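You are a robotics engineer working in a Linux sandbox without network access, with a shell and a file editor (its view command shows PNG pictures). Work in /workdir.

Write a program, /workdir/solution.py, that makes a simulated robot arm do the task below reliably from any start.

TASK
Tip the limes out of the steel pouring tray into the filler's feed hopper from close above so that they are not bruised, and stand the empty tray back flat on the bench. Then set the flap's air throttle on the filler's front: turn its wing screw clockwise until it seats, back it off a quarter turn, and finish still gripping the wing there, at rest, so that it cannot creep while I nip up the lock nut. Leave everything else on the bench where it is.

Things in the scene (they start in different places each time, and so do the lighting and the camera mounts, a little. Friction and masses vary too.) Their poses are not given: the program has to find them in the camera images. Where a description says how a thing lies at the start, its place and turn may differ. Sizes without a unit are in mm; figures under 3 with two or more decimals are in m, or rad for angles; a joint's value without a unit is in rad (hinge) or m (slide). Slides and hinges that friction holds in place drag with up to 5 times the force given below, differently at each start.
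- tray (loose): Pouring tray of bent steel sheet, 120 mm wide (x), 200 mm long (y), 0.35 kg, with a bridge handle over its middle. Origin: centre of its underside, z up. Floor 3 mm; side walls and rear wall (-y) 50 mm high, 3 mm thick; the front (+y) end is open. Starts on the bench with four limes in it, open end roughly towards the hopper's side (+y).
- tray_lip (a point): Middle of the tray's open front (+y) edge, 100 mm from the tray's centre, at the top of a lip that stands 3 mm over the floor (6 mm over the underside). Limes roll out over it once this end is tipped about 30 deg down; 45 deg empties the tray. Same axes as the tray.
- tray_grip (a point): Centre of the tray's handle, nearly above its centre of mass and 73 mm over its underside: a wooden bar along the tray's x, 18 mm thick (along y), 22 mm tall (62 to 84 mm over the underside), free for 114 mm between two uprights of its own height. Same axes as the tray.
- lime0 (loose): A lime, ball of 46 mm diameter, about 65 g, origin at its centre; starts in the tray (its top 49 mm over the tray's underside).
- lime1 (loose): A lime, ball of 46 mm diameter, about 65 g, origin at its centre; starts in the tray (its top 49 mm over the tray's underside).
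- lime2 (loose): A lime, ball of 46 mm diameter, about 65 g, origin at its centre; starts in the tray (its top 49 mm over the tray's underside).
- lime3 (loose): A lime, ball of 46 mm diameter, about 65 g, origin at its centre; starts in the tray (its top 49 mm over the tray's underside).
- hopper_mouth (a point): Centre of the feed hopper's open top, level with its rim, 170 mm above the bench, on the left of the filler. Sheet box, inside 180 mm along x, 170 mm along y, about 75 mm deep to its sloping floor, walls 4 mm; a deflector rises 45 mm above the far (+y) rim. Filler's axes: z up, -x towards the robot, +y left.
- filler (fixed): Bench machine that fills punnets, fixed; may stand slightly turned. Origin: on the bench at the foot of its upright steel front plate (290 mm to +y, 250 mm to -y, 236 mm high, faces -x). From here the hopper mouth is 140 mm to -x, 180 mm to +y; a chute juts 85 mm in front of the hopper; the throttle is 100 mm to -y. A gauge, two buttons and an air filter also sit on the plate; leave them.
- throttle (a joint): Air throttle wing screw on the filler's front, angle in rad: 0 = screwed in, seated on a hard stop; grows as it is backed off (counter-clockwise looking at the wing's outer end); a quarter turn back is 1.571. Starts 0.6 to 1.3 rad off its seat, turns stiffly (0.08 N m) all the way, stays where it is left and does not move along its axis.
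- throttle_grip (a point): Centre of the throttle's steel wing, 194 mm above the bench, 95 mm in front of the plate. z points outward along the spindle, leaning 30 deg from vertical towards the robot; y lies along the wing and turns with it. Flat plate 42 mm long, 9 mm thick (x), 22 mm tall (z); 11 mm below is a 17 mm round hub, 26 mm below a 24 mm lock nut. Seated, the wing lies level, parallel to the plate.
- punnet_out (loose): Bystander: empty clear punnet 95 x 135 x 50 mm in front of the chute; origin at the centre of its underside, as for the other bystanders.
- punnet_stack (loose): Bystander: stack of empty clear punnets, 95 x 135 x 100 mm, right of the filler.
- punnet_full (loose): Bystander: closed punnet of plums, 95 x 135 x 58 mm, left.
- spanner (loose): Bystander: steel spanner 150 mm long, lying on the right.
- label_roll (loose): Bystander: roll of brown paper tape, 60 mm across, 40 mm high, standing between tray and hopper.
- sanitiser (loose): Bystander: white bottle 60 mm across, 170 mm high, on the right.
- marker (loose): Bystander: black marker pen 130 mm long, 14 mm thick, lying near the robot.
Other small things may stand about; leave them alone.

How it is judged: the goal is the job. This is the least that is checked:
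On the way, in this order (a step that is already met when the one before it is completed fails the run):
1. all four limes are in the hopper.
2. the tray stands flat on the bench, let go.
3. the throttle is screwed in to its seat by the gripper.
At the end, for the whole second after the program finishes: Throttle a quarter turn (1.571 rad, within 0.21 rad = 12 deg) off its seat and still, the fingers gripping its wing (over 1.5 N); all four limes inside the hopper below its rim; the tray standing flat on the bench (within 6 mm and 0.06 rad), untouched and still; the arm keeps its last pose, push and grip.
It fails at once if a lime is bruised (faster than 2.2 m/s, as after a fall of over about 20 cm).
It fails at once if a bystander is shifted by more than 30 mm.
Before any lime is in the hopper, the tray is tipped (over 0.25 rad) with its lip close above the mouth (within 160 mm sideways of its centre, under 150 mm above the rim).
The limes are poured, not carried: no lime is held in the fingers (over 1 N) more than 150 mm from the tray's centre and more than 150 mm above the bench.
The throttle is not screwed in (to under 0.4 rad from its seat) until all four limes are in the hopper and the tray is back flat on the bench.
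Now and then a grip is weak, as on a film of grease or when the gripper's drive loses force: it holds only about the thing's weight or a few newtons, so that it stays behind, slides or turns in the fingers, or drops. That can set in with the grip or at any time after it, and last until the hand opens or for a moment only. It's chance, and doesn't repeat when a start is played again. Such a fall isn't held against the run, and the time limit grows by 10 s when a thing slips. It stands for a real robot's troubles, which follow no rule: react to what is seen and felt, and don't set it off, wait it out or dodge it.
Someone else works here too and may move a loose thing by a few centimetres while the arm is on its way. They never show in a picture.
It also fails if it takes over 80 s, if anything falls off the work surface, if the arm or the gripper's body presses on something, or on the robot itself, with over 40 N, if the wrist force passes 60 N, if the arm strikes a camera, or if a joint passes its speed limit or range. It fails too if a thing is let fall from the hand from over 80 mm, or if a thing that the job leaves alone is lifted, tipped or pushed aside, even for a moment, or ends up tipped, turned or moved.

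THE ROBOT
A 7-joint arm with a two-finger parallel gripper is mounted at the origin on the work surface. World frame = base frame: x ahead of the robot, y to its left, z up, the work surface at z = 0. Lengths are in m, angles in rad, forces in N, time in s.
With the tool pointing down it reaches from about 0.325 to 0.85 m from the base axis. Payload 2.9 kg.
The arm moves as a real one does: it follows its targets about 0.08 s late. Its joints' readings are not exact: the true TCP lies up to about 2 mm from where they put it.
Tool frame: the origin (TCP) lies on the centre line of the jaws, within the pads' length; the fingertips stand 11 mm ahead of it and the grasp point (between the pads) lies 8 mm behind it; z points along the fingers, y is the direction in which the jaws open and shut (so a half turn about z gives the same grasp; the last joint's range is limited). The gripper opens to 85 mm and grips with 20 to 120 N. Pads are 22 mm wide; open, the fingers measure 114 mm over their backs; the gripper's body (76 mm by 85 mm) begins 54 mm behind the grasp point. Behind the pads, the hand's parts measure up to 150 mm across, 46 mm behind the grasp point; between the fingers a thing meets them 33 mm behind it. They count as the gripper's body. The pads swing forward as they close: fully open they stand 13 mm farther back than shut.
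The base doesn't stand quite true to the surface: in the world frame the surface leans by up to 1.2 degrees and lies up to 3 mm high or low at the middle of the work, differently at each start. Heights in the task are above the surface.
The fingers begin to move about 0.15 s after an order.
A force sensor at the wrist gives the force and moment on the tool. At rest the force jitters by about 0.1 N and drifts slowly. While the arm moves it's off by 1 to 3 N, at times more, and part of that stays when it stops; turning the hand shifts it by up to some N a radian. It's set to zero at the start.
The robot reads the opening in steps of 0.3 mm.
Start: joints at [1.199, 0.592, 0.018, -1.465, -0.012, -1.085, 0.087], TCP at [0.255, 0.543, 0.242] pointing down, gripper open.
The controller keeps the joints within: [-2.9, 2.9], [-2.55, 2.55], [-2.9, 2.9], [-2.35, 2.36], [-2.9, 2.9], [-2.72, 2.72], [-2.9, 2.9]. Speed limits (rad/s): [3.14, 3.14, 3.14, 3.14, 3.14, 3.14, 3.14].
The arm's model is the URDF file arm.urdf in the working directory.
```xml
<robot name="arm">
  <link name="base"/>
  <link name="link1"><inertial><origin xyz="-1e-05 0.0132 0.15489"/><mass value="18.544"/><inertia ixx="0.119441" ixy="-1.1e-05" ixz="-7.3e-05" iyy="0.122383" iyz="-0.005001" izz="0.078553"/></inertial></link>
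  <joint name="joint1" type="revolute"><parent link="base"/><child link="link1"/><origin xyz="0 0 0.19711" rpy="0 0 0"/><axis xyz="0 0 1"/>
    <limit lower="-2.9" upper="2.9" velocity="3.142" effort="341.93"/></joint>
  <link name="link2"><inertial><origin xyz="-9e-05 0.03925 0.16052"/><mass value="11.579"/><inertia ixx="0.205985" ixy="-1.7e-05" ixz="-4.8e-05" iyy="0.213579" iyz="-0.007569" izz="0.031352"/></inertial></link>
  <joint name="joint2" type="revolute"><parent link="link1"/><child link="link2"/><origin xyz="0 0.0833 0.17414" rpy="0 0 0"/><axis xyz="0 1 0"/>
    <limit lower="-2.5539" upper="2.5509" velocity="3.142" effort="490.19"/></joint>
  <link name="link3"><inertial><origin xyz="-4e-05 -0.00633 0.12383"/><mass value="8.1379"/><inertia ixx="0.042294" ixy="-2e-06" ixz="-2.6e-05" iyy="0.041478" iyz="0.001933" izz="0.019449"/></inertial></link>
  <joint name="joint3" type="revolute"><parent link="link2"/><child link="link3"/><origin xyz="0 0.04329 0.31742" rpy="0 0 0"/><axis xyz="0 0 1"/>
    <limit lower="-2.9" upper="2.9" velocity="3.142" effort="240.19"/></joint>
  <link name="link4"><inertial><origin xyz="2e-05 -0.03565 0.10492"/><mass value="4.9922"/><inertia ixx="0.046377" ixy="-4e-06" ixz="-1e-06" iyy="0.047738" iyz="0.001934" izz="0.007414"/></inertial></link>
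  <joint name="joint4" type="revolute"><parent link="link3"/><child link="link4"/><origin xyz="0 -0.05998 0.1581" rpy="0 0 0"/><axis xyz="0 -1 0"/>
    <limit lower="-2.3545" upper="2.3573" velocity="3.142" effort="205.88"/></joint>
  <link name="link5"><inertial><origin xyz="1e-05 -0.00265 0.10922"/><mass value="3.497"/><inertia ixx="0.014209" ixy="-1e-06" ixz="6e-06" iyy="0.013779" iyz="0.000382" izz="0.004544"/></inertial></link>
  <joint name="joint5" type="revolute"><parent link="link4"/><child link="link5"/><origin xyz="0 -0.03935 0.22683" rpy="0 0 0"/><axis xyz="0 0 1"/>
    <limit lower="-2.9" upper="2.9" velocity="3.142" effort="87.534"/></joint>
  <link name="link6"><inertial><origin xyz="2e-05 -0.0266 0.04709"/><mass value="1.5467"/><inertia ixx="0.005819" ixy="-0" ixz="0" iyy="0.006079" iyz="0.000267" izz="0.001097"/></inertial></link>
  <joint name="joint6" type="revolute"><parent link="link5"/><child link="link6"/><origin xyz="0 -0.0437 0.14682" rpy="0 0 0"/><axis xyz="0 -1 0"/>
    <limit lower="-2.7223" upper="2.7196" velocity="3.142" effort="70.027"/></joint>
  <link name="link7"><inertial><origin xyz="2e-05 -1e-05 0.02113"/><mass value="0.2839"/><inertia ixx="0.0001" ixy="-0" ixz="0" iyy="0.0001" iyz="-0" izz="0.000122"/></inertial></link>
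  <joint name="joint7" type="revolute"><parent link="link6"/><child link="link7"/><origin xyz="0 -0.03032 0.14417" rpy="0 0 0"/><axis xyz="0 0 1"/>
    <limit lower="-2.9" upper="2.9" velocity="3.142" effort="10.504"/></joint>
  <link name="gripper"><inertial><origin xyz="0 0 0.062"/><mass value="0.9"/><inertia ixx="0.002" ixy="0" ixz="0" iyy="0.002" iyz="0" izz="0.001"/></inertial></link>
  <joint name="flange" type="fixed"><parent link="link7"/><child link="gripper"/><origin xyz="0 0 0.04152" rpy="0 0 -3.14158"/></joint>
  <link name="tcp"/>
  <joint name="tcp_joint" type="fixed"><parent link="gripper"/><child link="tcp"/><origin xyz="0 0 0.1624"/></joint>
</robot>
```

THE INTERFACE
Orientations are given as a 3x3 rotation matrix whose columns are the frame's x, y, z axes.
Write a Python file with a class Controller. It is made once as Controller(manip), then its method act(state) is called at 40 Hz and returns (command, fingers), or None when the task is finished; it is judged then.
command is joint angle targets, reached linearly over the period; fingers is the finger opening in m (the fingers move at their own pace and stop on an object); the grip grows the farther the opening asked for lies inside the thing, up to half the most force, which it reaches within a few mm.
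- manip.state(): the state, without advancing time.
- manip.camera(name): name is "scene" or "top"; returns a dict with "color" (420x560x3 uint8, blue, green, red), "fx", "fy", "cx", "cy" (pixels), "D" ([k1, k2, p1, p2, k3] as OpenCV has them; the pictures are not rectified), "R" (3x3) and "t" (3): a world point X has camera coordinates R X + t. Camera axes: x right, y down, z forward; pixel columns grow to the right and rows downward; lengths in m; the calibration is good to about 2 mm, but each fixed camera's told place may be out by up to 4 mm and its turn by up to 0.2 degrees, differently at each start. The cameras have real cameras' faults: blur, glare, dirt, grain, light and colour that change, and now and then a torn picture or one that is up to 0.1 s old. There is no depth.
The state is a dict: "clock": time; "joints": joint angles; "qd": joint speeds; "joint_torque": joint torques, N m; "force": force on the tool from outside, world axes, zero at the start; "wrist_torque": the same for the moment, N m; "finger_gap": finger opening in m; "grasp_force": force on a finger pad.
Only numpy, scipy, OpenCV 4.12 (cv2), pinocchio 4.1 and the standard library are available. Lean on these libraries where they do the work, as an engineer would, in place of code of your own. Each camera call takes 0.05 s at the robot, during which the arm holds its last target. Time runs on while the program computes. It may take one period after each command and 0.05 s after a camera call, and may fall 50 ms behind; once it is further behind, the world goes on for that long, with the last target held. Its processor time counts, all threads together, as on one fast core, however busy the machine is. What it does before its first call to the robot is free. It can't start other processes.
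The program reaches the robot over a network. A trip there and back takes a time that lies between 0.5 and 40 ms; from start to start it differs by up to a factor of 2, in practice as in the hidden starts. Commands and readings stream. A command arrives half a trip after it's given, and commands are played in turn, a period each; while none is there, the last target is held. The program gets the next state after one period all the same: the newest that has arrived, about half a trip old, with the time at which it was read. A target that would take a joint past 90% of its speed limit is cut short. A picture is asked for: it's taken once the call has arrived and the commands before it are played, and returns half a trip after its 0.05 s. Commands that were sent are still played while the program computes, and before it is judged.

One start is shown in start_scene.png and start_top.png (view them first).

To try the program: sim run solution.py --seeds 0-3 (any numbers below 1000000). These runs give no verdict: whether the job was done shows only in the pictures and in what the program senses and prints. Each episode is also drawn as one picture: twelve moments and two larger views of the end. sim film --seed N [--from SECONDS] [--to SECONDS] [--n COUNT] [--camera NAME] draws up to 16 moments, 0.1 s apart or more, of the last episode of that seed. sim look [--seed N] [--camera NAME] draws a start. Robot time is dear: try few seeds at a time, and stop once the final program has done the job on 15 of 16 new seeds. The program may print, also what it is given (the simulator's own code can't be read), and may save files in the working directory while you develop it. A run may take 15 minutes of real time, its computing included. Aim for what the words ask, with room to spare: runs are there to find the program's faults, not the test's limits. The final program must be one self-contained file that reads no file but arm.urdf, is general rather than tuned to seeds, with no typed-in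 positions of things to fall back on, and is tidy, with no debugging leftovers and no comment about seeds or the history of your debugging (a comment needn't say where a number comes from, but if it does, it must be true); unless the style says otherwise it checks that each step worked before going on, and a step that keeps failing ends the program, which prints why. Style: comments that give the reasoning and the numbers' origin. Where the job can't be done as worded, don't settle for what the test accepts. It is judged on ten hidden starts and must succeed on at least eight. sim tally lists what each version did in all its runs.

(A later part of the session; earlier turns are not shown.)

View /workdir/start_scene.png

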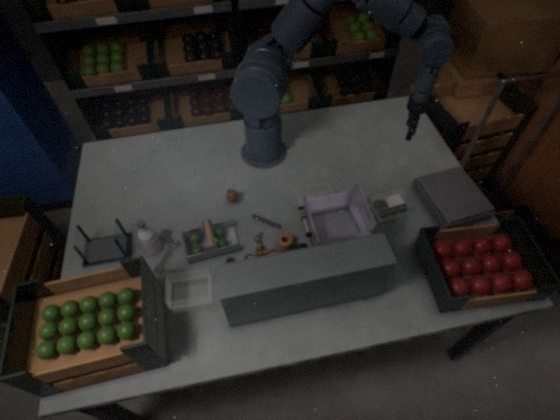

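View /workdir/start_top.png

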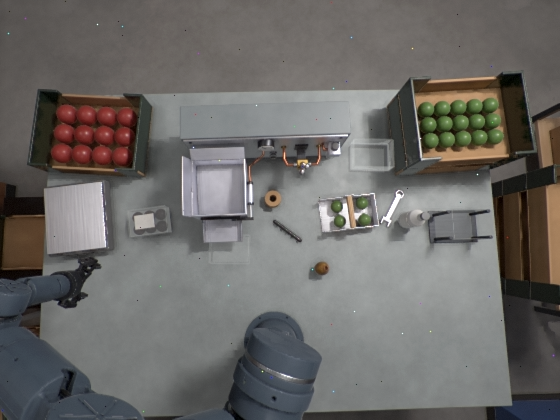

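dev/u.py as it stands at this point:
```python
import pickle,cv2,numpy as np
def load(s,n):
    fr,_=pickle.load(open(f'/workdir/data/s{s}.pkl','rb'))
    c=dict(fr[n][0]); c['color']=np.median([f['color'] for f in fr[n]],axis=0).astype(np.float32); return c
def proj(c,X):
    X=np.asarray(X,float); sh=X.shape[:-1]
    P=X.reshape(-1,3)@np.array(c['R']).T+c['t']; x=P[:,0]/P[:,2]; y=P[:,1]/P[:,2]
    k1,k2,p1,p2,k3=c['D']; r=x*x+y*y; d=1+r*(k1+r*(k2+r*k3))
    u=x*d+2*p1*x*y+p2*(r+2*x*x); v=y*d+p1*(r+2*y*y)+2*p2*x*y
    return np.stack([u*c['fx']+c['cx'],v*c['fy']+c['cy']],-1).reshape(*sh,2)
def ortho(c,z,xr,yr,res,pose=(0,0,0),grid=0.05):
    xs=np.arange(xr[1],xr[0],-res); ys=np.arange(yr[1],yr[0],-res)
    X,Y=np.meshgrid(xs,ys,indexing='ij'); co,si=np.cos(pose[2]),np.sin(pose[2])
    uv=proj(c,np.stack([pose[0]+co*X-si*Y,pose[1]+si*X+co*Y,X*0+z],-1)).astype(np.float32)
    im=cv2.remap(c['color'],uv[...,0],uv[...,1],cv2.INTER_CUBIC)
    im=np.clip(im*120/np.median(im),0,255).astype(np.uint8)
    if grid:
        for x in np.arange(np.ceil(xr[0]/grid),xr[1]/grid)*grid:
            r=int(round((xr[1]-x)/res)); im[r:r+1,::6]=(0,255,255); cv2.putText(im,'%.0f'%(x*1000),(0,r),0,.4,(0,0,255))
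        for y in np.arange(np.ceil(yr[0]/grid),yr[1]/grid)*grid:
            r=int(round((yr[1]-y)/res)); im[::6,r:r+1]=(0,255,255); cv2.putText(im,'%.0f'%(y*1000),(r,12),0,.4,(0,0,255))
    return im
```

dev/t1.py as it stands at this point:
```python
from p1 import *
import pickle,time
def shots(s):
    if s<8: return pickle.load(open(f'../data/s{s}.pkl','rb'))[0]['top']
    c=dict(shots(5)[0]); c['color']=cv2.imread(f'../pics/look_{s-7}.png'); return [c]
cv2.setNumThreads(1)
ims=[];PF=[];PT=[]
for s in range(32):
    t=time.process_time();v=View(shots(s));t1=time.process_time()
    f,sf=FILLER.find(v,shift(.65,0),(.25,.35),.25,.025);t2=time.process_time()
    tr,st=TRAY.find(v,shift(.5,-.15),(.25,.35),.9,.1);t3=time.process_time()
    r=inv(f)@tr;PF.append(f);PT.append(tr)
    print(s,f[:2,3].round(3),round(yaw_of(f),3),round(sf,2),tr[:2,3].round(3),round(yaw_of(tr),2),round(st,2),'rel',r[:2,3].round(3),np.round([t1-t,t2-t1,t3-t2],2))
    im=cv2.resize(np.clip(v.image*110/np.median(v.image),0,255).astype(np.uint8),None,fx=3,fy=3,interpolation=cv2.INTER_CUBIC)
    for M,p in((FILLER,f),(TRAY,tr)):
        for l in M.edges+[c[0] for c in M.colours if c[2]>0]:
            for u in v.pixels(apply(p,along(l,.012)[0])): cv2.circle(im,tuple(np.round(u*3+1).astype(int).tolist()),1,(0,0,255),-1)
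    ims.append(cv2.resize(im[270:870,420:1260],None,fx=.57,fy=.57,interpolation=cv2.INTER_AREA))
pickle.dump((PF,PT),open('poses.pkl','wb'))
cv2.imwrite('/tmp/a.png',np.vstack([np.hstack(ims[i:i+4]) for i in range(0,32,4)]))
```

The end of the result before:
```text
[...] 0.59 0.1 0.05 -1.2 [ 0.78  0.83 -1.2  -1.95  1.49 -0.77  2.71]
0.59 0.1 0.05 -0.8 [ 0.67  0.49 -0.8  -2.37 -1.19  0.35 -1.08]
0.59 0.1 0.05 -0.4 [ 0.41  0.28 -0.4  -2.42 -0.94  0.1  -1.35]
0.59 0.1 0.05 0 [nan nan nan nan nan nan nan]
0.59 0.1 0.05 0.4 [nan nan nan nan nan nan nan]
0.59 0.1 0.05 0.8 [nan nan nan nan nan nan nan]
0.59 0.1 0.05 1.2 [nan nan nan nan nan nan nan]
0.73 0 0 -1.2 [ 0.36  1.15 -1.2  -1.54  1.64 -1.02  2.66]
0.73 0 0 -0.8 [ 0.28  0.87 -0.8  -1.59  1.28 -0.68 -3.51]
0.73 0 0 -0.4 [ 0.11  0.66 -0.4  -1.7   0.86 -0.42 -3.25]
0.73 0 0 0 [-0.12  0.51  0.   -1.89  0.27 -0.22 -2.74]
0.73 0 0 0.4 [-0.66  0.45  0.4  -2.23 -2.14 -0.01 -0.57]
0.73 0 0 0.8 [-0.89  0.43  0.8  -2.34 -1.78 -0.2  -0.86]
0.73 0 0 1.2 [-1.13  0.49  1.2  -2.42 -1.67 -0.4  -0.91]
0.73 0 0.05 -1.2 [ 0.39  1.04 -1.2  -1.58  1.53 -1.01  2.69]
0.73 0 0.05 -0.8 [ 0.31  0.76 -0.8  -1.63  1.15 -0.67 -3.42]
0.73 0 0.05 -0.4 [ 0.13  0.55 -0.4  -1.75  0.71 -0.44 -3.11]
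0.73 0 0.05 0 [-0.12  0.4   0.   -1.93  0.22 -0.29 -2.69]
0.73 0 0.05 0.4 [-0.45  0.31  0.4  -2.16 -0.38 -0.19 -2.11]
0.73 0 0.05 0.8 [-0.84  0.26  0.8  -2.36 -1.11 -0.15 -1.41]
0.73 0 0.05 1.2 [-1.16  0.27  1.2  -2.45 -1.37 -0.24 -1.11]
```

```bash
cd /workdir/dev; cat > p2.py <<'E'


def find_limes(view, height, allowed):
    """Centres of the limes whose middles lie at this height, where allowed(points) holds."""
    cell, radius = 0.003, 0.023
    grid = np.mgrid[0.0:1.0:cell, -0.7:0.7:cell, height:height + 1][..., 0].transpose(1, 2, 0)
    uv = view.pixels(grid).astype(np.float32)
    green = cv2.remap(view.maps(0.8)[..., Model.GREEN], uv, None, cv2.INTER_LINEAR)
    green = np.clip(2.5 * green - 0.4, 0, 1)
    inside = allowed(grid.reshape(-1, 3)).reshape(green.shape)
    n = round(radius / cell)
    disc = (np.hypot(*np.mgrid[-n:n + 1, -n:n + 1]) * cell < 0.9 * radius).astype(np.float32)
    # Limes that touch make one blob, so take one disc at a time, from the blob's outline inwards.
    rim = cv2.filter2D(1 - green, -1, cv2.getGaussianKernel(6 * n + 1, n) * cv2.getGaussianKernel(6 * n + 1, n).T)
    limes = []
    while True:
        cover = cv2.filter2D(green, -1, disc / disc.sum()) * inside
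        if cover.max() < 0.45:
            return limes
        i, j = np.unravel_index(((cover + 0.6 * rim) * (cover >= 0.45)).argmax(), cover.shape)
        limes.append(grid[i, j])
        cv2.circle(green, (int(j), int(i)), n, 0, -1)


def within(pose, half_x, half_y):
    """A test for points that lie over a rectangle centred on the pose."""
    return lambda points: (np.abs(apply(inv(pose), points)[..., :2]) < (half_x, half_y)).all(-1)


# ---------------------------------------------------------------- paths and clearance

def blend(waypoints, speed, spin, ease=0.4):
    """Poses, one per period, through the waypoints, with starts, stops and corners eased."""
    points = np.array([w[:3, 3] for w in waypoints])
    turns = Rotation.from_matrix([w[:3, :3] for w in waypoints])
    spans = np.maximum(np.linalg.norm(np.diff(points, axis=0), axis=1) / speed,
                       (turns[1:] * turns[:-1].inv()).magnitude() / spin)
    knots = np.r_[0, np.cumsum(spans + 1e-4)]
    t = np.clip(np.arange(-ease / 2, knots[-1] + ease / 2 + DT, DT), 0, knots[-1])
    quats = Slerp(knots, turns)(t).as_quat()
    quats[1:] *= np.cumprod(np.sign((quats[1:] * quats[:-1]).sum(1)))[:, None]
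    track = np.c_[quats, np.array([np.interp(t, knots, p) for p in points.T]).T]
    window = np.hanning(2 * round(ease / DT / 2) + 1)
    track = convolve1d(track, window / window.sum(), axis=0, mode="nearest")
    poses = np.tile(np.eye(4), (len(t), 1, 1))
    poses[:, :3, :3], poses[:, :3, 3] = Rotation.from_quat(track[:, :4]).as_matrix(), track[:, 4:]
    return poses


# Boxes round the filler's parts (x, y, z ranges in its frame). Sizes that the description
# leaves out were triangulated from the two cameras and rounded outwards.
FILLER_BOXES = np.array([
    [(0.0, 0.12), (-0.25, 0.29), (0.0, 0.24)],          # housing
    [(-0.245, 0.0), (0.065, 0.31), (0.0, 0.17)],        # hopper with its flap cylinder
    [(-0.32, -0.234), (0.11, 0.25), (0.0, 0.14)],       # chute
    [(-0.05, 0.0), (0.09, 0.27), (0.0, 0.215)],         # hopper's back sheet
    [(-0.234, -0.04), (0.265, 0.31), (0.0, 0.215)],     # deflector
    [(-0.04, 0.0), (-0.035, 0.09), (0.06, 0.23)],       # gauge and buttons
    [(-0.085, 0.0), (-0.165, -0.035), (0.12, 0.175)],   # throttle body and pipes
    [(-0.118, -0.07), (-0.122, -0.078), (0.15, 0.215)],  # wing
    [(-0.05, 0.0), (-0.22, -0.175), (0.1, 0.215)],      # air filter
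])
# Balls (x, y, z, radius) that fill the half-open hand and the wrist, in the tool frame.
HAND_BALLS = np.array([(0, y, z, r) for y, z, r in (
    (-0.025, -0.015, 0.02), (0.025, -0.015, 0.02), (-0.04, -0.055, 0.025), (0.04, -0.055, 0.025),
    (0, -0.095, 0.05), (0, -0.13, 0.05), (0, -0.17, 0.05), (0, -0.21, 0.055), (0, -0.25, 0.06))])
# Points on the tray's outline and handle.
TRAY_BALLS = np.pad(np.vstack(
    [along([(0.06, 0.1, z), (0.06, -0.1, z), (-0.06, -0.1, z), (-0.06, 0.1, z), (0.06, 0.1, z)], 0.015)[0]
     for z in (0.0, 0.05)] + [along(bar(0.065, 0, 0.084), 0.015)[0]]), ((0, 0), (0, 1)))


def clearance(filler, poses, balls):
    """Least distance between the filler's parts and the balls, carried through the poses."""
    points = np.array([apply(inv(filler) @ pose, balls[:, :3]) for pose in poses])[:, :, None]
    outside = np.maximum(FILLER_BOXES[..., 0] - points, points - FILLER_BOXES[..., 1])
    distance = np.linalg.norm(np.maximum(outside, 0), axis=-1) + np.minimum(outside.max(-1), 0)
    return (distance.min(-1) - balls[:, 3]).min()


class Kinematics:
    """Joint 3 sets where the elbow stands; the other six joints give the tool's pose."""

    LIMITS = np.array([2.9, 2.55, 2.9, 2.35, 2.9, 2.72, 2.9]) - 0.03

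    def __init__(self):
        folder = os.path.dirname(os.path.abspath(globals().get("__file__", "arm.urdf")))
        self.model = pin.buildModelFromUrdf("arm.urdf" if os.path.exists("arm.urdf")
                                            else os.path.join(folder, "arm.urdf"))
        self.data = self.model.createData()
        self.tcp = self.model.getFrameId("tcp")

    def pose(self, q):
        pin.framesForwardKinematics(self.model, self.data, q)
        return self.data.oMf[self.tcp].homogeneous.copy()

    def solve(self, goal, q, elbow):
        q = q.copy()
        q[2] = elbow
        for _ in range(30):
            now = self.pose(q)
            error = np.r_[goal[:3, 3] - now[:3, 3], pin.log3(goal[:3, :3] @ now[:3, :3].T)]
            if np.abs(error).max() < 1e-5:
                break
            J = pin.computeFrameJacobian(self.model, self.data, q, self.tcp, pin.LOCAL_WORLD_ALIGNED)
            J[:, 2] = 0
            q += J.T @ np.linalg.solve(J @ J.T + 1e-5 * np.eye(6), error)
        if np.abs(error).max() > 1e-3 or (np.abs(q) > self.LIMITS).any():
            raise Failed(f"the arm cannot reach {goal[:3, 3].round(3)} in the pose needed")
        return q


# ---------------------------------------------------------------- geometry of the job

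DOWN = turn("x", np.pi)     # tool pointing down, jaws along y
TIPS = 0.011                # fingertips ahead of the TCP
HANDLE_TOP = 0.084
LIP = shift(0, 0.1, 0.006)
MOUTH = shift(-0.14, 0.18, 0.17)
WING = shift(-0.095, -0.1, 0.194) @ turn("y", -np.pi / 6)
BACK_TILT = 0.12            # keeps the limes against the rear wall on the way
POUR_TILT = 0.92            # 45 deg empties the tray; 8 deg more for margin


def at_handle(height, lean):
    """Tool pose in the tray's frame, with the lowest edge of the shut fingertips at this height.

    The hand leans towards the robot about the jaws' axis, which leaves the pads flat on the
    bar, and it moves along its own axis, which passes through the bar's centre.
    """
    back = (height - 0.073 + 0.011 * np.sin(lean)) / np.cos(lean)
    return shift(z=0.073) @ turn("y", -lean) @ shift(z=back + TIPS) @ DOWN


def at_wing(angle, out):
    """Tool pose relative to the wing's seated frame, with the fingertips `out` above its centre."""
    return shift(z=out + TIPS) @ turn("z", angle - np.pi / 2) @ DOWN


def over_hopper(filler, tilt, height, short=0.0):
    """Tray pose with the lip `height` above the rim and `short` of the pouring place.

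    The lip is over the near half of the mouth, so the limes have room to land. The tray is
    turned 20 deg: its rear then clears the wing, and the limes roll towards the high corner.
    """
    return (filler @ MOUTH @ planar(-0.008, -0.032, -0.35, height) @ shift(y=-short)
            @ turn("x", -tilt) @ inv(LIP))


def choose_lean(filler, tray):
    """The least lean that keeps the hand 25 mm off the filler at the handle, else the best one."""
    def room(lean):
        poses = [tray @ at_handle(h, lean) for h in (0.056, 0.1, 0.14)]
        return min(0.025, clearance(filler, poses + [shift(z=0.05) @ poses[0]], HAND_BALLS))
    return max((0.0, 0.1, 0.2, 0.3, 0.4), key=room)


def plan_carry(filler, tray, hold):
    """Tray poses from the bench to the hopper, for the tool held at `hold` in the tray's frame.

    The tray goes straight up past the low things (the roll is 40 mm high), draws back towards
    the robot as far as the filler's overhangs require, and climbs on its way to the hopper.
    """
    tipped = tray @ shift(z=0.073) @ turn("x", BACK_TILT) @ shift(z=-0.073)
    ending = [over_hopper(filler, -BACK_TILT, 0.045, 0.13), over_hopper(filler, -BACK_TILT, 0.045)]

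    def route(lift, draw, climb):
        via = shift(*(-draw * filler[:3, 0] + (lift + climb) * UP)) @ tipped
        return [tray, shift(z=0.012) @ tray, shift(z=lift) @ tipped, via] + ending

    def room(waypoints):
        poses = blend(waypoints[:-1], 0.5, 4.0, 0.2)
        return min(clearance(filler, poses, TRAY_BALLS), clearance(filler, poses @ hold, HAND_BALLS))

    # In order of preference: high before going sideways, and as little drawing back as possible.
    options = [(lift, draw, climb) for lift in (0.1, 0.07, 0.055, 0.04) for draw in (0.0, 0.04, 0.08, 0.12)
               for climb in (0.0, 0.04) if lift + climb >= 0.08]
    enough = min(0.025, clearance(filler, [tray], TRAY_BALLS) - 0.002)
    rooms = []
    for option in options:
        rooms.append(room(route(*option)))
        if rooms[-1] >= enough:
            break
    if max(rooms) < 0:
        raise Failed("there is no clear way from the tray to the hopper")
    return route(*options[int(np.argmax(rooms))])


def look_pose(tray, lean):
    """Fingertips 50 mm over the handle, the hand slanted to -y, out of the top camera's way."""
    pose = tray @ at_handle(HANDLE_TOP + 0.05, lean)
    pose[:3, :3] = turn("x", 0.45)[:3, :3] @ pose[:3, :3]
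    return pose
E
cat p1.py p2.py > base.py; cat > t2.py <<'E'
from base import *
import pickle,time,os
os.chdir('..');K=Kinematics();os.chdir('dev')
np.set_printoptions(precision=2,suppress=True,linewidth=170)
PF,PT=pickle.load(open('poses.pkl','rb'))
q0=np.array([1.199, 0.592, 0.018, -1.465, -0.012, -1.085, 0.087])
def run(q,ws,e,sp=.3):
    P=blend([K.pose(q)]+ws,sp,1.);E=np.linspace(q[2],e,len(P));Q=[]
    for p,a in zip(P,E): q=K.solve(p,q,a);Q.append(q)
    return np.array(Q)
def vis(q,pts,eye=np.array([.31,0,1.28])):
    K.pose(q);ch=[K.data.oMi[i].translation.copy() for i in range(1,8)]+[apply(K.pose(q),[0,0,-.09])]
    A=along(ch,.02)[0];r=[]
    for p in pts:
        u=(eye-p)/np.linalg.norm(eye-p);r.append(np.linalg.norm(np.cross(A-p,u),axis=1).min())
    return min(r)
res={}
for s,(f,t) in enumerate(zip(PF,PT)):
    lean=choose_lean(f,t);hold=at_handle(.056,lean);t0=time.time();r=plan_carry(f,t,hold);t0=time.time()-t0
    P=blend(r,.3,1.)
    pour=[over_hopper(f,a,h) for a,h in zip(np.linspace(-BACK_TILT,POUR_TILT,8),np.linspace(.045,.015,8))]
    print(s,lean,'lift',np.array([r[2][2,3]]),r[3][:3,3]-r[2][:3,3],'clr',np.array([clearance(f,P,TRAY_BALLS),clearance(f,P@hold,HAND_BALLS),clearance(f,pour,TRAY_BALLS),clearance(f,[look_pose(t,lean)],HAND_BALLS)])*1000,round(t0,2))
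    for e in(-1.2,-.8,-.4,0,.4,.8):
        try:
            Q=run(q0,[shift(z=.1)@K.pose(q0),shift(z=.2)@t@hold,look_pose(t,lean)],e)
            res.setdefault(('vis',e),[]).append([vis(Q[-1],apply(t,bar(.05,0,.08))),abs(Q[:,3]).max(),abs(Q[:,5]).min(),abs(np.diff(Q,axis=0)).max()/DT])
            Q=run(Q[-1],[w@hold for w in r+pour],e)
            res.setdefault(('carry',e),[]).append([0,abs(Q[:,3]).max(),abs(Q[:,5]).min(),abs(np.diff(Q,axis=0)).max()/DT])
        except Failed as x: print('  fail',e,x)
for k,v in sorted(res.items()): v=np.array(v);print(k,len(v),v.min(0),v.max(0),np.median(v,0))
E
OMP_NUM_THREADS=1 python3 t2.py
```

```text
0 0.1 lift [0.04] [-0.12  0.01  0.04] clr [15.45 26.31 11.37 47.58] 0.19
Traceback (most recent call last):
  File "/workdir/dev/t2.py", line 19, in <module>
    lean=choose_lean(f,t);hold=at_handle(.056,lean);t0=time.time();r=plan_carry(f,t,hold);t0=time.time()-t0
                                                                     ~~~~~~~~~~^^^^^^^^^^
  File "/workdir/dev/base.py", line 354, in plan_carry
    raise Failed("there is no clear way from the tray to the hopper")
base.Failed: there is no clear way from the tray to the hopper
```

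```bash
cd /workdir/dev; cat > v2.py <<'E'
from u import *
import pickle
PF,PT=pickle.load(open('poses.pkl','rb'))
out=[]
for x0 in(-.024,-.063):
  ims=[]
  for s in(2,3,6,7):
    c=load(s,'top');Z,Y=np.meshgrid(np.arange(.28,0,-.0008),np.arange(.08,-.28,-.0008),indexing='ij')
    P=np.stack([Z*0+x0,Y,Z],-1)@PF[s][:3,:3].T+PF[s][:3,3];uv=proj(c,P).astype(np.float32)
    im=cv2.remap(c['color'],uv,None,cv2.INTER_CUBIC);im=np.clip(im*100/np.median(im),0,255).astype(np.uint8)
    for z in(.05,.1,.15,.2): r=int((.28-z)/.0008);im[r,::6]=(0,255,255);cv2.putText(im,str(z),(0,r),0,.4,(0,0,255))
    ims.append(im)
  out.append(np.hstack(ims))
cv2.imwrite('/tmp/a.png',np.vstack(out))
E
python3 v2.py
```

View /tmp/a.png

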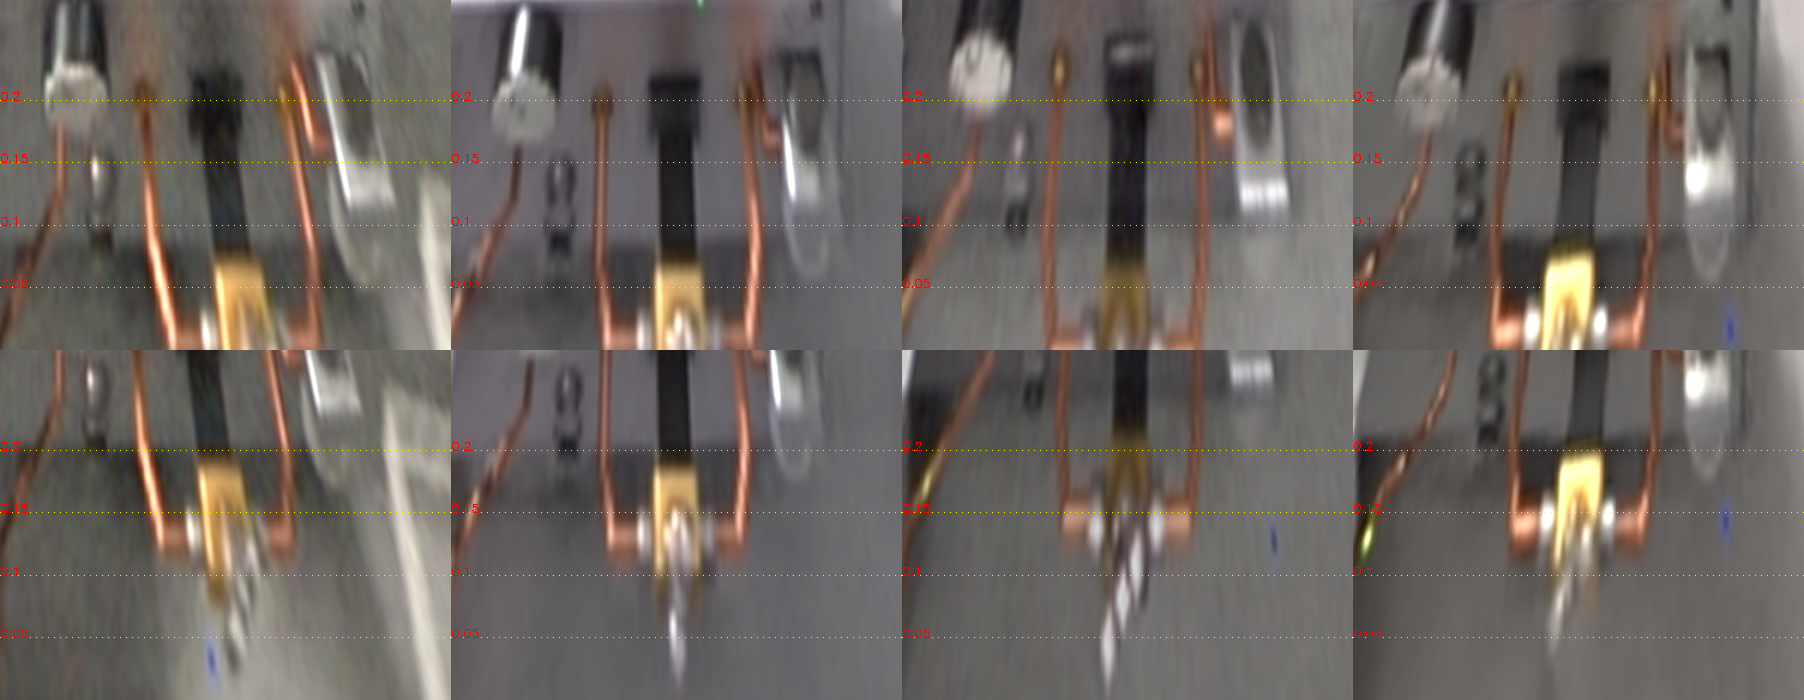

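```bash
cd /workdir/dev; python3 - <<'E'
s=open('p2.py').read()
a=s.index('def plan_carry');b=s.index('def look_pose')
s=s[:a]+'''def plan_carry(filler, tray, hold):
    """Tray poses from the bench to the hopper, for the tool held at `hold` in the tray's frame.

    By preference the tray goes straight up past the low things and then climbs to the hopper.
    Under the filler's overhangs it first backs out low, away from the roll (which stands in
    front of it), and beside them it draws back towards the robot, above the roll's 40 mm.
    """
    tipped = tray @ shift(z=0.073) @ turn("x", BACK_TILT) @ shift(z=-0.073)
    ending = [over_hopper(filler, -BACK_TILT, 0.045, 0.13), over_hopper(filler, -BACK_TILT, 0.045)]

    def route(back, lift, draw):
        def moved(out, height):
            return shift(*filler[:3, :3] @ (-back - out, -back / 2, height))
        return [tray, shift(z=0.01) @ tray, moved(0, 0.014) @ tray,
                moved(0, lift) @ (tipped if lift > 0.08 else tray),
                moved(draw, max(lift, 0.09)) @ tipped] + ending

    def room(waypoints):
        poses = blend(waypoints[2:-1], 0.6, 4.0, 0.1)
        return min(clearance(filler, poses, TRAY_BALLS), clearance(filler, poses @ hold, HAND_BALLS))

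    options = [(back, lift, draw) for back in (0.0, 0.04) for lift in (0.12, 0.09, 0.052)
               for draw in (0.0, 0.04, 0.08, 0.11)]
    rooms = []
    for option in options:
        rooms.append(room(route(*option)))
        if rooms[-1] >= 0.02:
            break
    if max(rooms) < 0:
        raise Failed("there is no clear way from the tray to the hopper")
    return route(*options[int(np.argmax(rooms))])


'''+s[b:]
open('p2.py','w').write(s)
E
cat p1.py p2.py > base.py; sed -i "s/np.array(\[r\[2\]\[2,3\]\]),r\[3\]\[:3,3\]-r\[2\]\[:3,3\]/r[3][:3,3]-r[0][:3,3],r[4][:3,3]-r[3][:3,3]/" t2.py;  OMP_NUM_THREADS=1 python3 t2.py
```

```text
0 0.1 lift [-0.04 -0.01  0.12] [-0.04  0.    0.  ] clr [21.48 26.69 11.37 47.58] 0.12
1 0.4 lift [-0.04 -0.02  0.05] [-0.11 -0.    0.04] clr [ 4.09 -0.02 11.37 30.91] 0.11
  fail -0.4 the arm cannot reach [ 0.37 -0.03  0.25] in the pose needed
  fail 0 the arm cannot reach [ 0.37 -0.09  0.21] in the pose needed
  fail 0.4 the arm cannot reach [ 0.52 -0.13  0.08] in the pose needed
  fail 0.8 the arm cannot reach [ 0.51 -0.13  0.1 ] in the pose needed
2 0.0 lift [0.   0.01 0.12] [0. 0. 0.] clr [ 25.45  91.48  11.37 249.28] 0.01
  fail 0.8 the arm cannot reach [ 0.35 -0.3   0.08] in the pose needed
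3 0.0 lift [0.   0.01 0.12] [0. 0. 0.] clr [ 25.45  91.48  11.37 310.38] 0.01
  fail 0.8 the arm cannot reach [ 0.35 -0.3   0.08] in the pose needed
4 0.1 lift [-0.04 -0.02  0.05] [-0.08  0.01  0.04] clr [25.45 27.85 11.37 45.04] 0.12
  fail 0.8 the arm cannot reach [ 0.5  -0.14  0.08] in the pose needed
5 0.0 lift [0.   0.01 0.12] [-0.04  0.    0.  ] clr [ 25.06  91.48  11.37 147.27] 0.01
6 0.0 lift [-0.    0.01  0.12] [0. 0. 0.] clr [ 25.45  91.48  11.37 181.15] 0.01
7 0.0 lift [-0.    0.01  0.12] [0. 0. 0.] clr [ 25.45  81.36  11.37 157.69] 0.01
  fail -0.8 the arm cannot reach [0.56 0.28 0.3 ] in the pose needed
  fail -0.4 the arm cannot reach [0.55 0.28 0.3 ] in the pose needed
  fail 0 the arm cannot reach [0.55 0.28 0.3 ] in the pose needed
  fail 0.4 the arm cannot reach [0.56 0.28 0.3 ] in the pose needed
  fail 0.8 the arm cannot reach [0.56 0.28 0.3 ] in the pose needed
8 0.0 lift [0.   0.01 0.12] [-0.04 -0.    0.  ] clr [ 25.45  91.48  11.37 130.32] 0.01
9 0.0 lift [-0.    0.01  0.12] [0. 0. 0.] clr [ 24.41  71.99  11.37 102.89] 0.01
10 0.0 lift [-0.04 -0.01  0.12] [-0.11 -0.01  0.  ] clr [21.25 71.73 11.37 95.95] 0.1
11 0.0 lift [-0.04 -0.01  0.12] [-0.08  0.01  0.  ] clr [ 20.57  91.48  11.37 164.13] 0.11
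  fail 0.4 the arm cannot reach [ 0.27 -0.2   0.2 ] in the pose needed
  fail 0.8 the arm cannot reach [ 0.37 -0.29  0.08] in the pose needed
12 0.0 lift [-0.    0.01  0.12] [0. 0. 0.] clr [25.45 58.7  11.37 89.51] 0.0
13 0.0 lift [0.   0.01 0.12] [-0.08 -0.    0.  ] clr [ 25.45  91.48  11.37 114.11] 0.02
  fail 0.8 the arm cannot reach [ 0.35 -0.1   0.24] in the pose needed
14 0.0 lift [-0.    0.01  0.12] [0. 0. 0.] clr [ 23.02  84.73  11.37 161.53] 0.01
15 0.0 lift [-0.04 -0.01  0.12] [-0.04 -0.    0.  ] clr [25.45 45.1  11.37 64.25] 0.07
16 0.0 lift [-0.    0.01  0.12] [-0.11  0.    0.  ] clr [ 22.18  89.7   11.37 145.72] 0.04
  fail 0.4 the arm cannot reach [ 0.31 -0.06  0.24] in the pose needed
  fail 0.8 the arm cannot reach [ 0.32 -0.18  0.21] in the pose needed
17 0.0 lift [0.   0.01 0.12] [0. 0. 0.] clr [ 25.45  91.48  11.37 210.93] 0.01
18 0.0 lift [0.   0.   0.05] [-0.04  0.01  0.04] clr [25.45 52.79 11.37 67.25] 0.05
19 0.0 lift [0.   0.01 0.12] [-0.04  0.    0.  ] clr [ 25.45  91.48  11.37 250.54] 0.01
20 0.0 lift [-0.04 -0.01  0.12] [-0.04  0.    0.  ] clr [20.37 61.35 11.37 81.46] 0.08
21 0.0 lift [-0.04 -0.01  0.12] [-0.08  0.    0.  ] clr [25.45 62.29 11.37 84.73] 0.09
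22 0.0 lift [-0.    0.01  0.12] [0. 0. 0.] clr [ 25.45  91.48  11.37 155.03] 0.0
23 0.0 lift [-0.    0.01  0.12] [0. 0. 0.] clr [ 21.69  72.14  11.37 105.81] 0.01
24 0.0 lift [0.   0.01 0.12] [-0.04  0.    0.  ] clr [ 25.1   88.1   11.37 110.22] 0.01
25 0.0 lift [0.   0.   0.05] [-0.08  0.01  0.04] clr [23.18 67.38 11.37 79.42] 0.08
26 0.0 lift [0.   0.01 0.12] [-0.04 -0.    0.  ] clr [ 20.39  91.48  11.37 165.57] 0.01
27 0.0 lift [-0.04 -0.01  0.12] [-0.11  0.01  0.  ] clr [ 23.6   91.48  11.37 161.32] 0.11
28 0.0 lift [-0.    0.01  0.12] [0. 0. 0.] clr [ 25.45  91.48  11.37 113.53] 0.0
29 0.1 lift [-0.04 -0.01  0.12] [-0.04  0.    0.  ] clr [22.37 32.44 11.37 58.05] 0.07
30 0.0 lift [0.   0.01 0.12] [-0.08 -0.    0.  ] clr [ 25.45  85.7   11.37 104.79] 0.02
31 0.0 lift [0.   0.01 0.12] [0. 0. 0.] clr [ 25.45  91.48  11.37 170.84] 0.01
  fail 0.8 the arm cannot reach [ 0.4  -0.23  0.08] in the pose needed
('carry', -1.2) 32 [0.   1.41 0.62 1.15] [0.   2.07 1.33 3.21] [0.   1.63 1.24 1.3 ]
('carry', -0.8) 31 [0.   1.48 0.35 1.26] [0.   2.24 1.1  5.46] [0.   1.72 0.94 1.43]
('carry', -0.4) 30 [0.   1.6  0.57 1.31] [0.   2.18 0.93 2.02] [0.   1.83 0.72 1.5 ]
('carry', 0) 30 [0.   1.74 0.43 1.3 ] [0.   2.29 0.83 2.07] [0.   1.99 0.61 1.46]
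('carry', 0.4) 28 [0.   1.88 0.4  1.31] [0.   2.27 0.8  2.68] [0.   2.11 0.58 1.81]
('carry', 0.8) 23 [0.   2.   0.55 1.46] [0.   2.31 0.86 2.47] [0.   2.24 0.67 2.04]
('vis', -1.2) 32 [0.01 1.71 0.73 1.04] [0.08 1.99 1.08 1.62] [0.05 1.78 1.04 1.16]
('vis', -0.8) 32 [0.   1.76 0.67 1.03] [0.04 2.04 1.06 1.67] [0.02 1.84 1.02 1.16]
('vis', -0.4) 32 [0.   1.82 0.62 0.96] [0.06 2.1  1.05 1.93] [0.01 1.9  1.   1.13]
('vis', 0) 32 [0.05 1.89 0.58 0.85] [0.07 2.16 1.04 2.02] [0.06 1.97 0.99 1.03]
('vis', 0.4) 32 [0.06 1.95 0.54 0.79] [0.09 2.22 1.03 1.93] [0.08 2.04 0.98 0.94]
('vis', 0.8) 32 [0.06 2.01 0.5  0.87] [0.09 2.27 1.03 1.69] [0.08 2.1  0.97 0.94]
```

```bash
cd /workdir/dev; python3 - <<'E'
s=open('p2.py').read()
s=s.replace("""    [(-0.085, 0.0), (-0.165, -0.035), (0.12, 0.175)],   # throttle body and pipes
""","""    [(-0.085, 0.0), (-0.125, -0.075), (0.115, 0.175)],  # throttle body
    [(-0.068, 0.0), (-0.165, -0.035), (0.13, 0.16)],    # its pipes
""")
a=s.index('def choose_lean');b=s.index('def plan_carry')
s=s[:a]+'''def choose_lean(filler, tray):
    """The least lean that keeps the hand 25 mm off the filler at the handle, else the best one.

    Pouring swings the wrist outwards, so a far hopper needs some lean to stay within reach.
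    """
    def room(lean):
        poses = [tray @ at_handle(h, lean) for h in (0.056, 0.1, 0.14)]
        return min(0.025, clearance(filler, poses + [shift(z=0.04) @ poses[0]], HAND_BALLS))

    def reachable(lean):
        wrist = apply(over_hopper(filler, POUR_TILT, 0.015) @ at_handle(0.056, lean), (0, 0, -0.348))
        return np.linalg.norm(wrist - 0.371 * UP) < 0.76     # wrist and shoulder from the URDF

    return max([a for a in (0.0, 0.1, 0.2, 0.3) if reachable(a)] + [0.4], key=room)


'''+s[b:]
open('p2.py','w').write(s)
E
cat p1.py p2.py > base.py; cat > t3.py <<'E'
from base import *
import pickle,time,os
os.chdir('..');K=Kinematics();os.chdir('dev')
np.set_printoptions(precision=2,suppress=True,linewidth=170)
PF,PT=pickle.load(open('poses.pkl','rb'))
rng=np.random.default_rng(0)
for i in range(60):
    f=planar(rng.choice([.55,.74]),rng.choice([-.04,.145]),rng.choice([-.14,.14]));t=planar(rng.choice([.33,.45,.56]),rng.choice([-.35,-.14]),rng.choice([-.6,0,.6]))
    r=inv(f)@t
    if r[0,3]>-.11 or (r[1,3]>-.2 and r[0,3]>-.17): continue
    PF.append(f);PT.append(t)
q0=np.array([1.199, 0.592, 0.018, -1.465, -0.012, -1.085, 0.087])
def run(q,ws,e,sp=.3):
    P=blend([K.pose(q)]+ws,sp,1.);E=np.linspace(q[2],e,len(P));Q=[]
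    for p,a in zip(P,E): q=K.solve(p,q,a);Q.append(q)
    return np.array(Q)
res={}
for s,(f,t) in enumerate(zip(PF,PT)):
    lean=choose_lean(f,t);hold=at_handle(.056,lean);name='plan'
    try:
        r=plan_carry(f,t,hold);P=blend(r,.3,1.)
        pour=[over_hopper(f,a,h) for a,h in zip(np.linspace(-BACK_TILT,POUR_TILT,8),np.linspace(.045,.015,8))]
        c=np.array([clearance(f,P,TRAY_BALLS),clearance(f,P@hold,HAND_BALLS)])*1000
        print(lean,end=' ')
        if c.min()<18: print('\n',s,lean,c)
        q=q0;w=f@WING;hi=w@at_wing(.95,.06)
        for name,ws,e in(('look',[shift(z=.1)@K.pose(q0),shift(z=.2)@t@hold,look_pose(t,lean)],.2),('grip',[t@hold],-.5),('carry',[w@hold for w in r],-1.2),('pour',[w@hold for w in pour],-1.2),
             ('back',[w@hold for w in r[::-1]],-.5),('up',[shift(z=.22)@t@hold],-1.2),('wing',[hi,w@at_wing(.95,0),w@at_wing(-.2,0),w@at_wing(1.7,0)],-1.2)):
            Q=run(q,ws,e);q=Q[-1]
            res.setdefault(name,[]).append([abs(Q[:,3]).min(),abs(Q[:,3]).max(),abs(Q[:,5]).min(),abs(Q[:,6]).max(),abs(np.diff(Q,axis=0)).max()/DT])
    except Failed as x: print('\n fail',s,name,lean,f[:2,3],t[:2,3],x)
print()
for k,v in res.items(): v=np.array(v);print(k,len(v),v.min(0),v.max(0),np.median(v,0))
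E
OMP_NUM_THREADS=1 python3 t3.py
```

```text
0.1 0.4 
 1 0.4 [ 4.09 17.78]
0.1 0.4 
 fail 3 look 0.4 [0.71 0.08] [ 0.35 -0.3 ] the arm cannot reach [0.31 0.11 0.3 ] in the pose needed
0.3 0.0 0.4 0.4 0.0 0.0 0.0 0.0 0.0 0.0 0.2 0.0 0.0 0.0 0.0 0.4 0.2 0.1 0.2 0.2 0.1 0.2 0.1 0.4 0.0 0.2 0.0 0.2 0.4 
 fail 32 look 0.4 [0.74 0.14] [ 0.33 -0.35] the arm cannot reach [0.29 0.12 0.31] in the pose needed
0.4 0.4 0.0 0.4 0.0 0.4 0.4 
 fail 39 look 0.4 [0.74 0.14] [ 0.45 -0.14] the arm cannot reach [0.41 0.01 0.29] in the pose needed
0.4 0.0 0.4 0.3 
 fail 43 look 0.3 [0.55 0.14] [ 0.33 -0.14] the arm cannot reach [0.3  0.12 0.3 ] in the pose needed
0.0 0.4 
 fail 45 look 0.4 [0.74 0.14] [ 0.33 -0.14] the arm cannot reach [0.3  0.15 0.3 ] in the pose needed
0.0 0.4 
 fail 47 look 0.4 [0.74 0.14] [ 0.33 -0.14] the arm cannot reach [0.3  0.11 0.3 ] in the pose needed
0.0 0.0 0.0 0.4 0.4 0.4 0.4 0.0 0.0 0.0 0.4 0.0 0.3 
 fail 60 look 0.3 [0.55 0.14] [ 0.33 -0.35] the arm cannot reach [0.29 0.08 0.3 ] in the pose needed
0.0 0.4 0.4 0.4 0.0 0.4 0.0 0.4 0.4 
 fail 69 look 0.4 [0.74 0.14] [ 0.33 -0.35] the arm cannot reach [0.29 0.12 0.31] in the pose needed
0.4 
look 63 [0.98 1.93 0.44 0.19 0.79] [1.36 2.3  1.04 1.88 2.53] [1.36 2.1  0.88 0.97 1.17]
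grip 63 [0.94 1.21 0.13 0.23 1.08] [2.02 2.11 0.95 2.44 2.32] [1.63 1.75 0.64 1.17 1.24]
carry 63 [0.98 1.29 0.23 0.4  0.7 ] [1.83 2.13 0.99 2.45 3.99] [1.47 1.83 0.68 1.32 1.32]
pour 63 [0.03 1.26 0.65 0.38 0.94] [1.44 1.96 1.39 0.76 1.87] [0.84 1.57 1.15 0.51 1.11]
back 63 [0.03 1.32 0.23 0.51 0.91] [1.44 2.21 0.99 2.45 5.04] [0.84 1.86 0.65 1.3  1.54]
up 63 [0.85 1.16 0.23 0.32 0.64] [1.76 2.04 0.99 2.48 1.3 ] [1.43 1.69 0.7  1.28 0.73]
wing 63 [0.85 1.43 0.54 1.04 1.  ] [1.75 2.09 1.17 2.35 1.94] [1.42 1.73 0.9  1.53 1.01]
```

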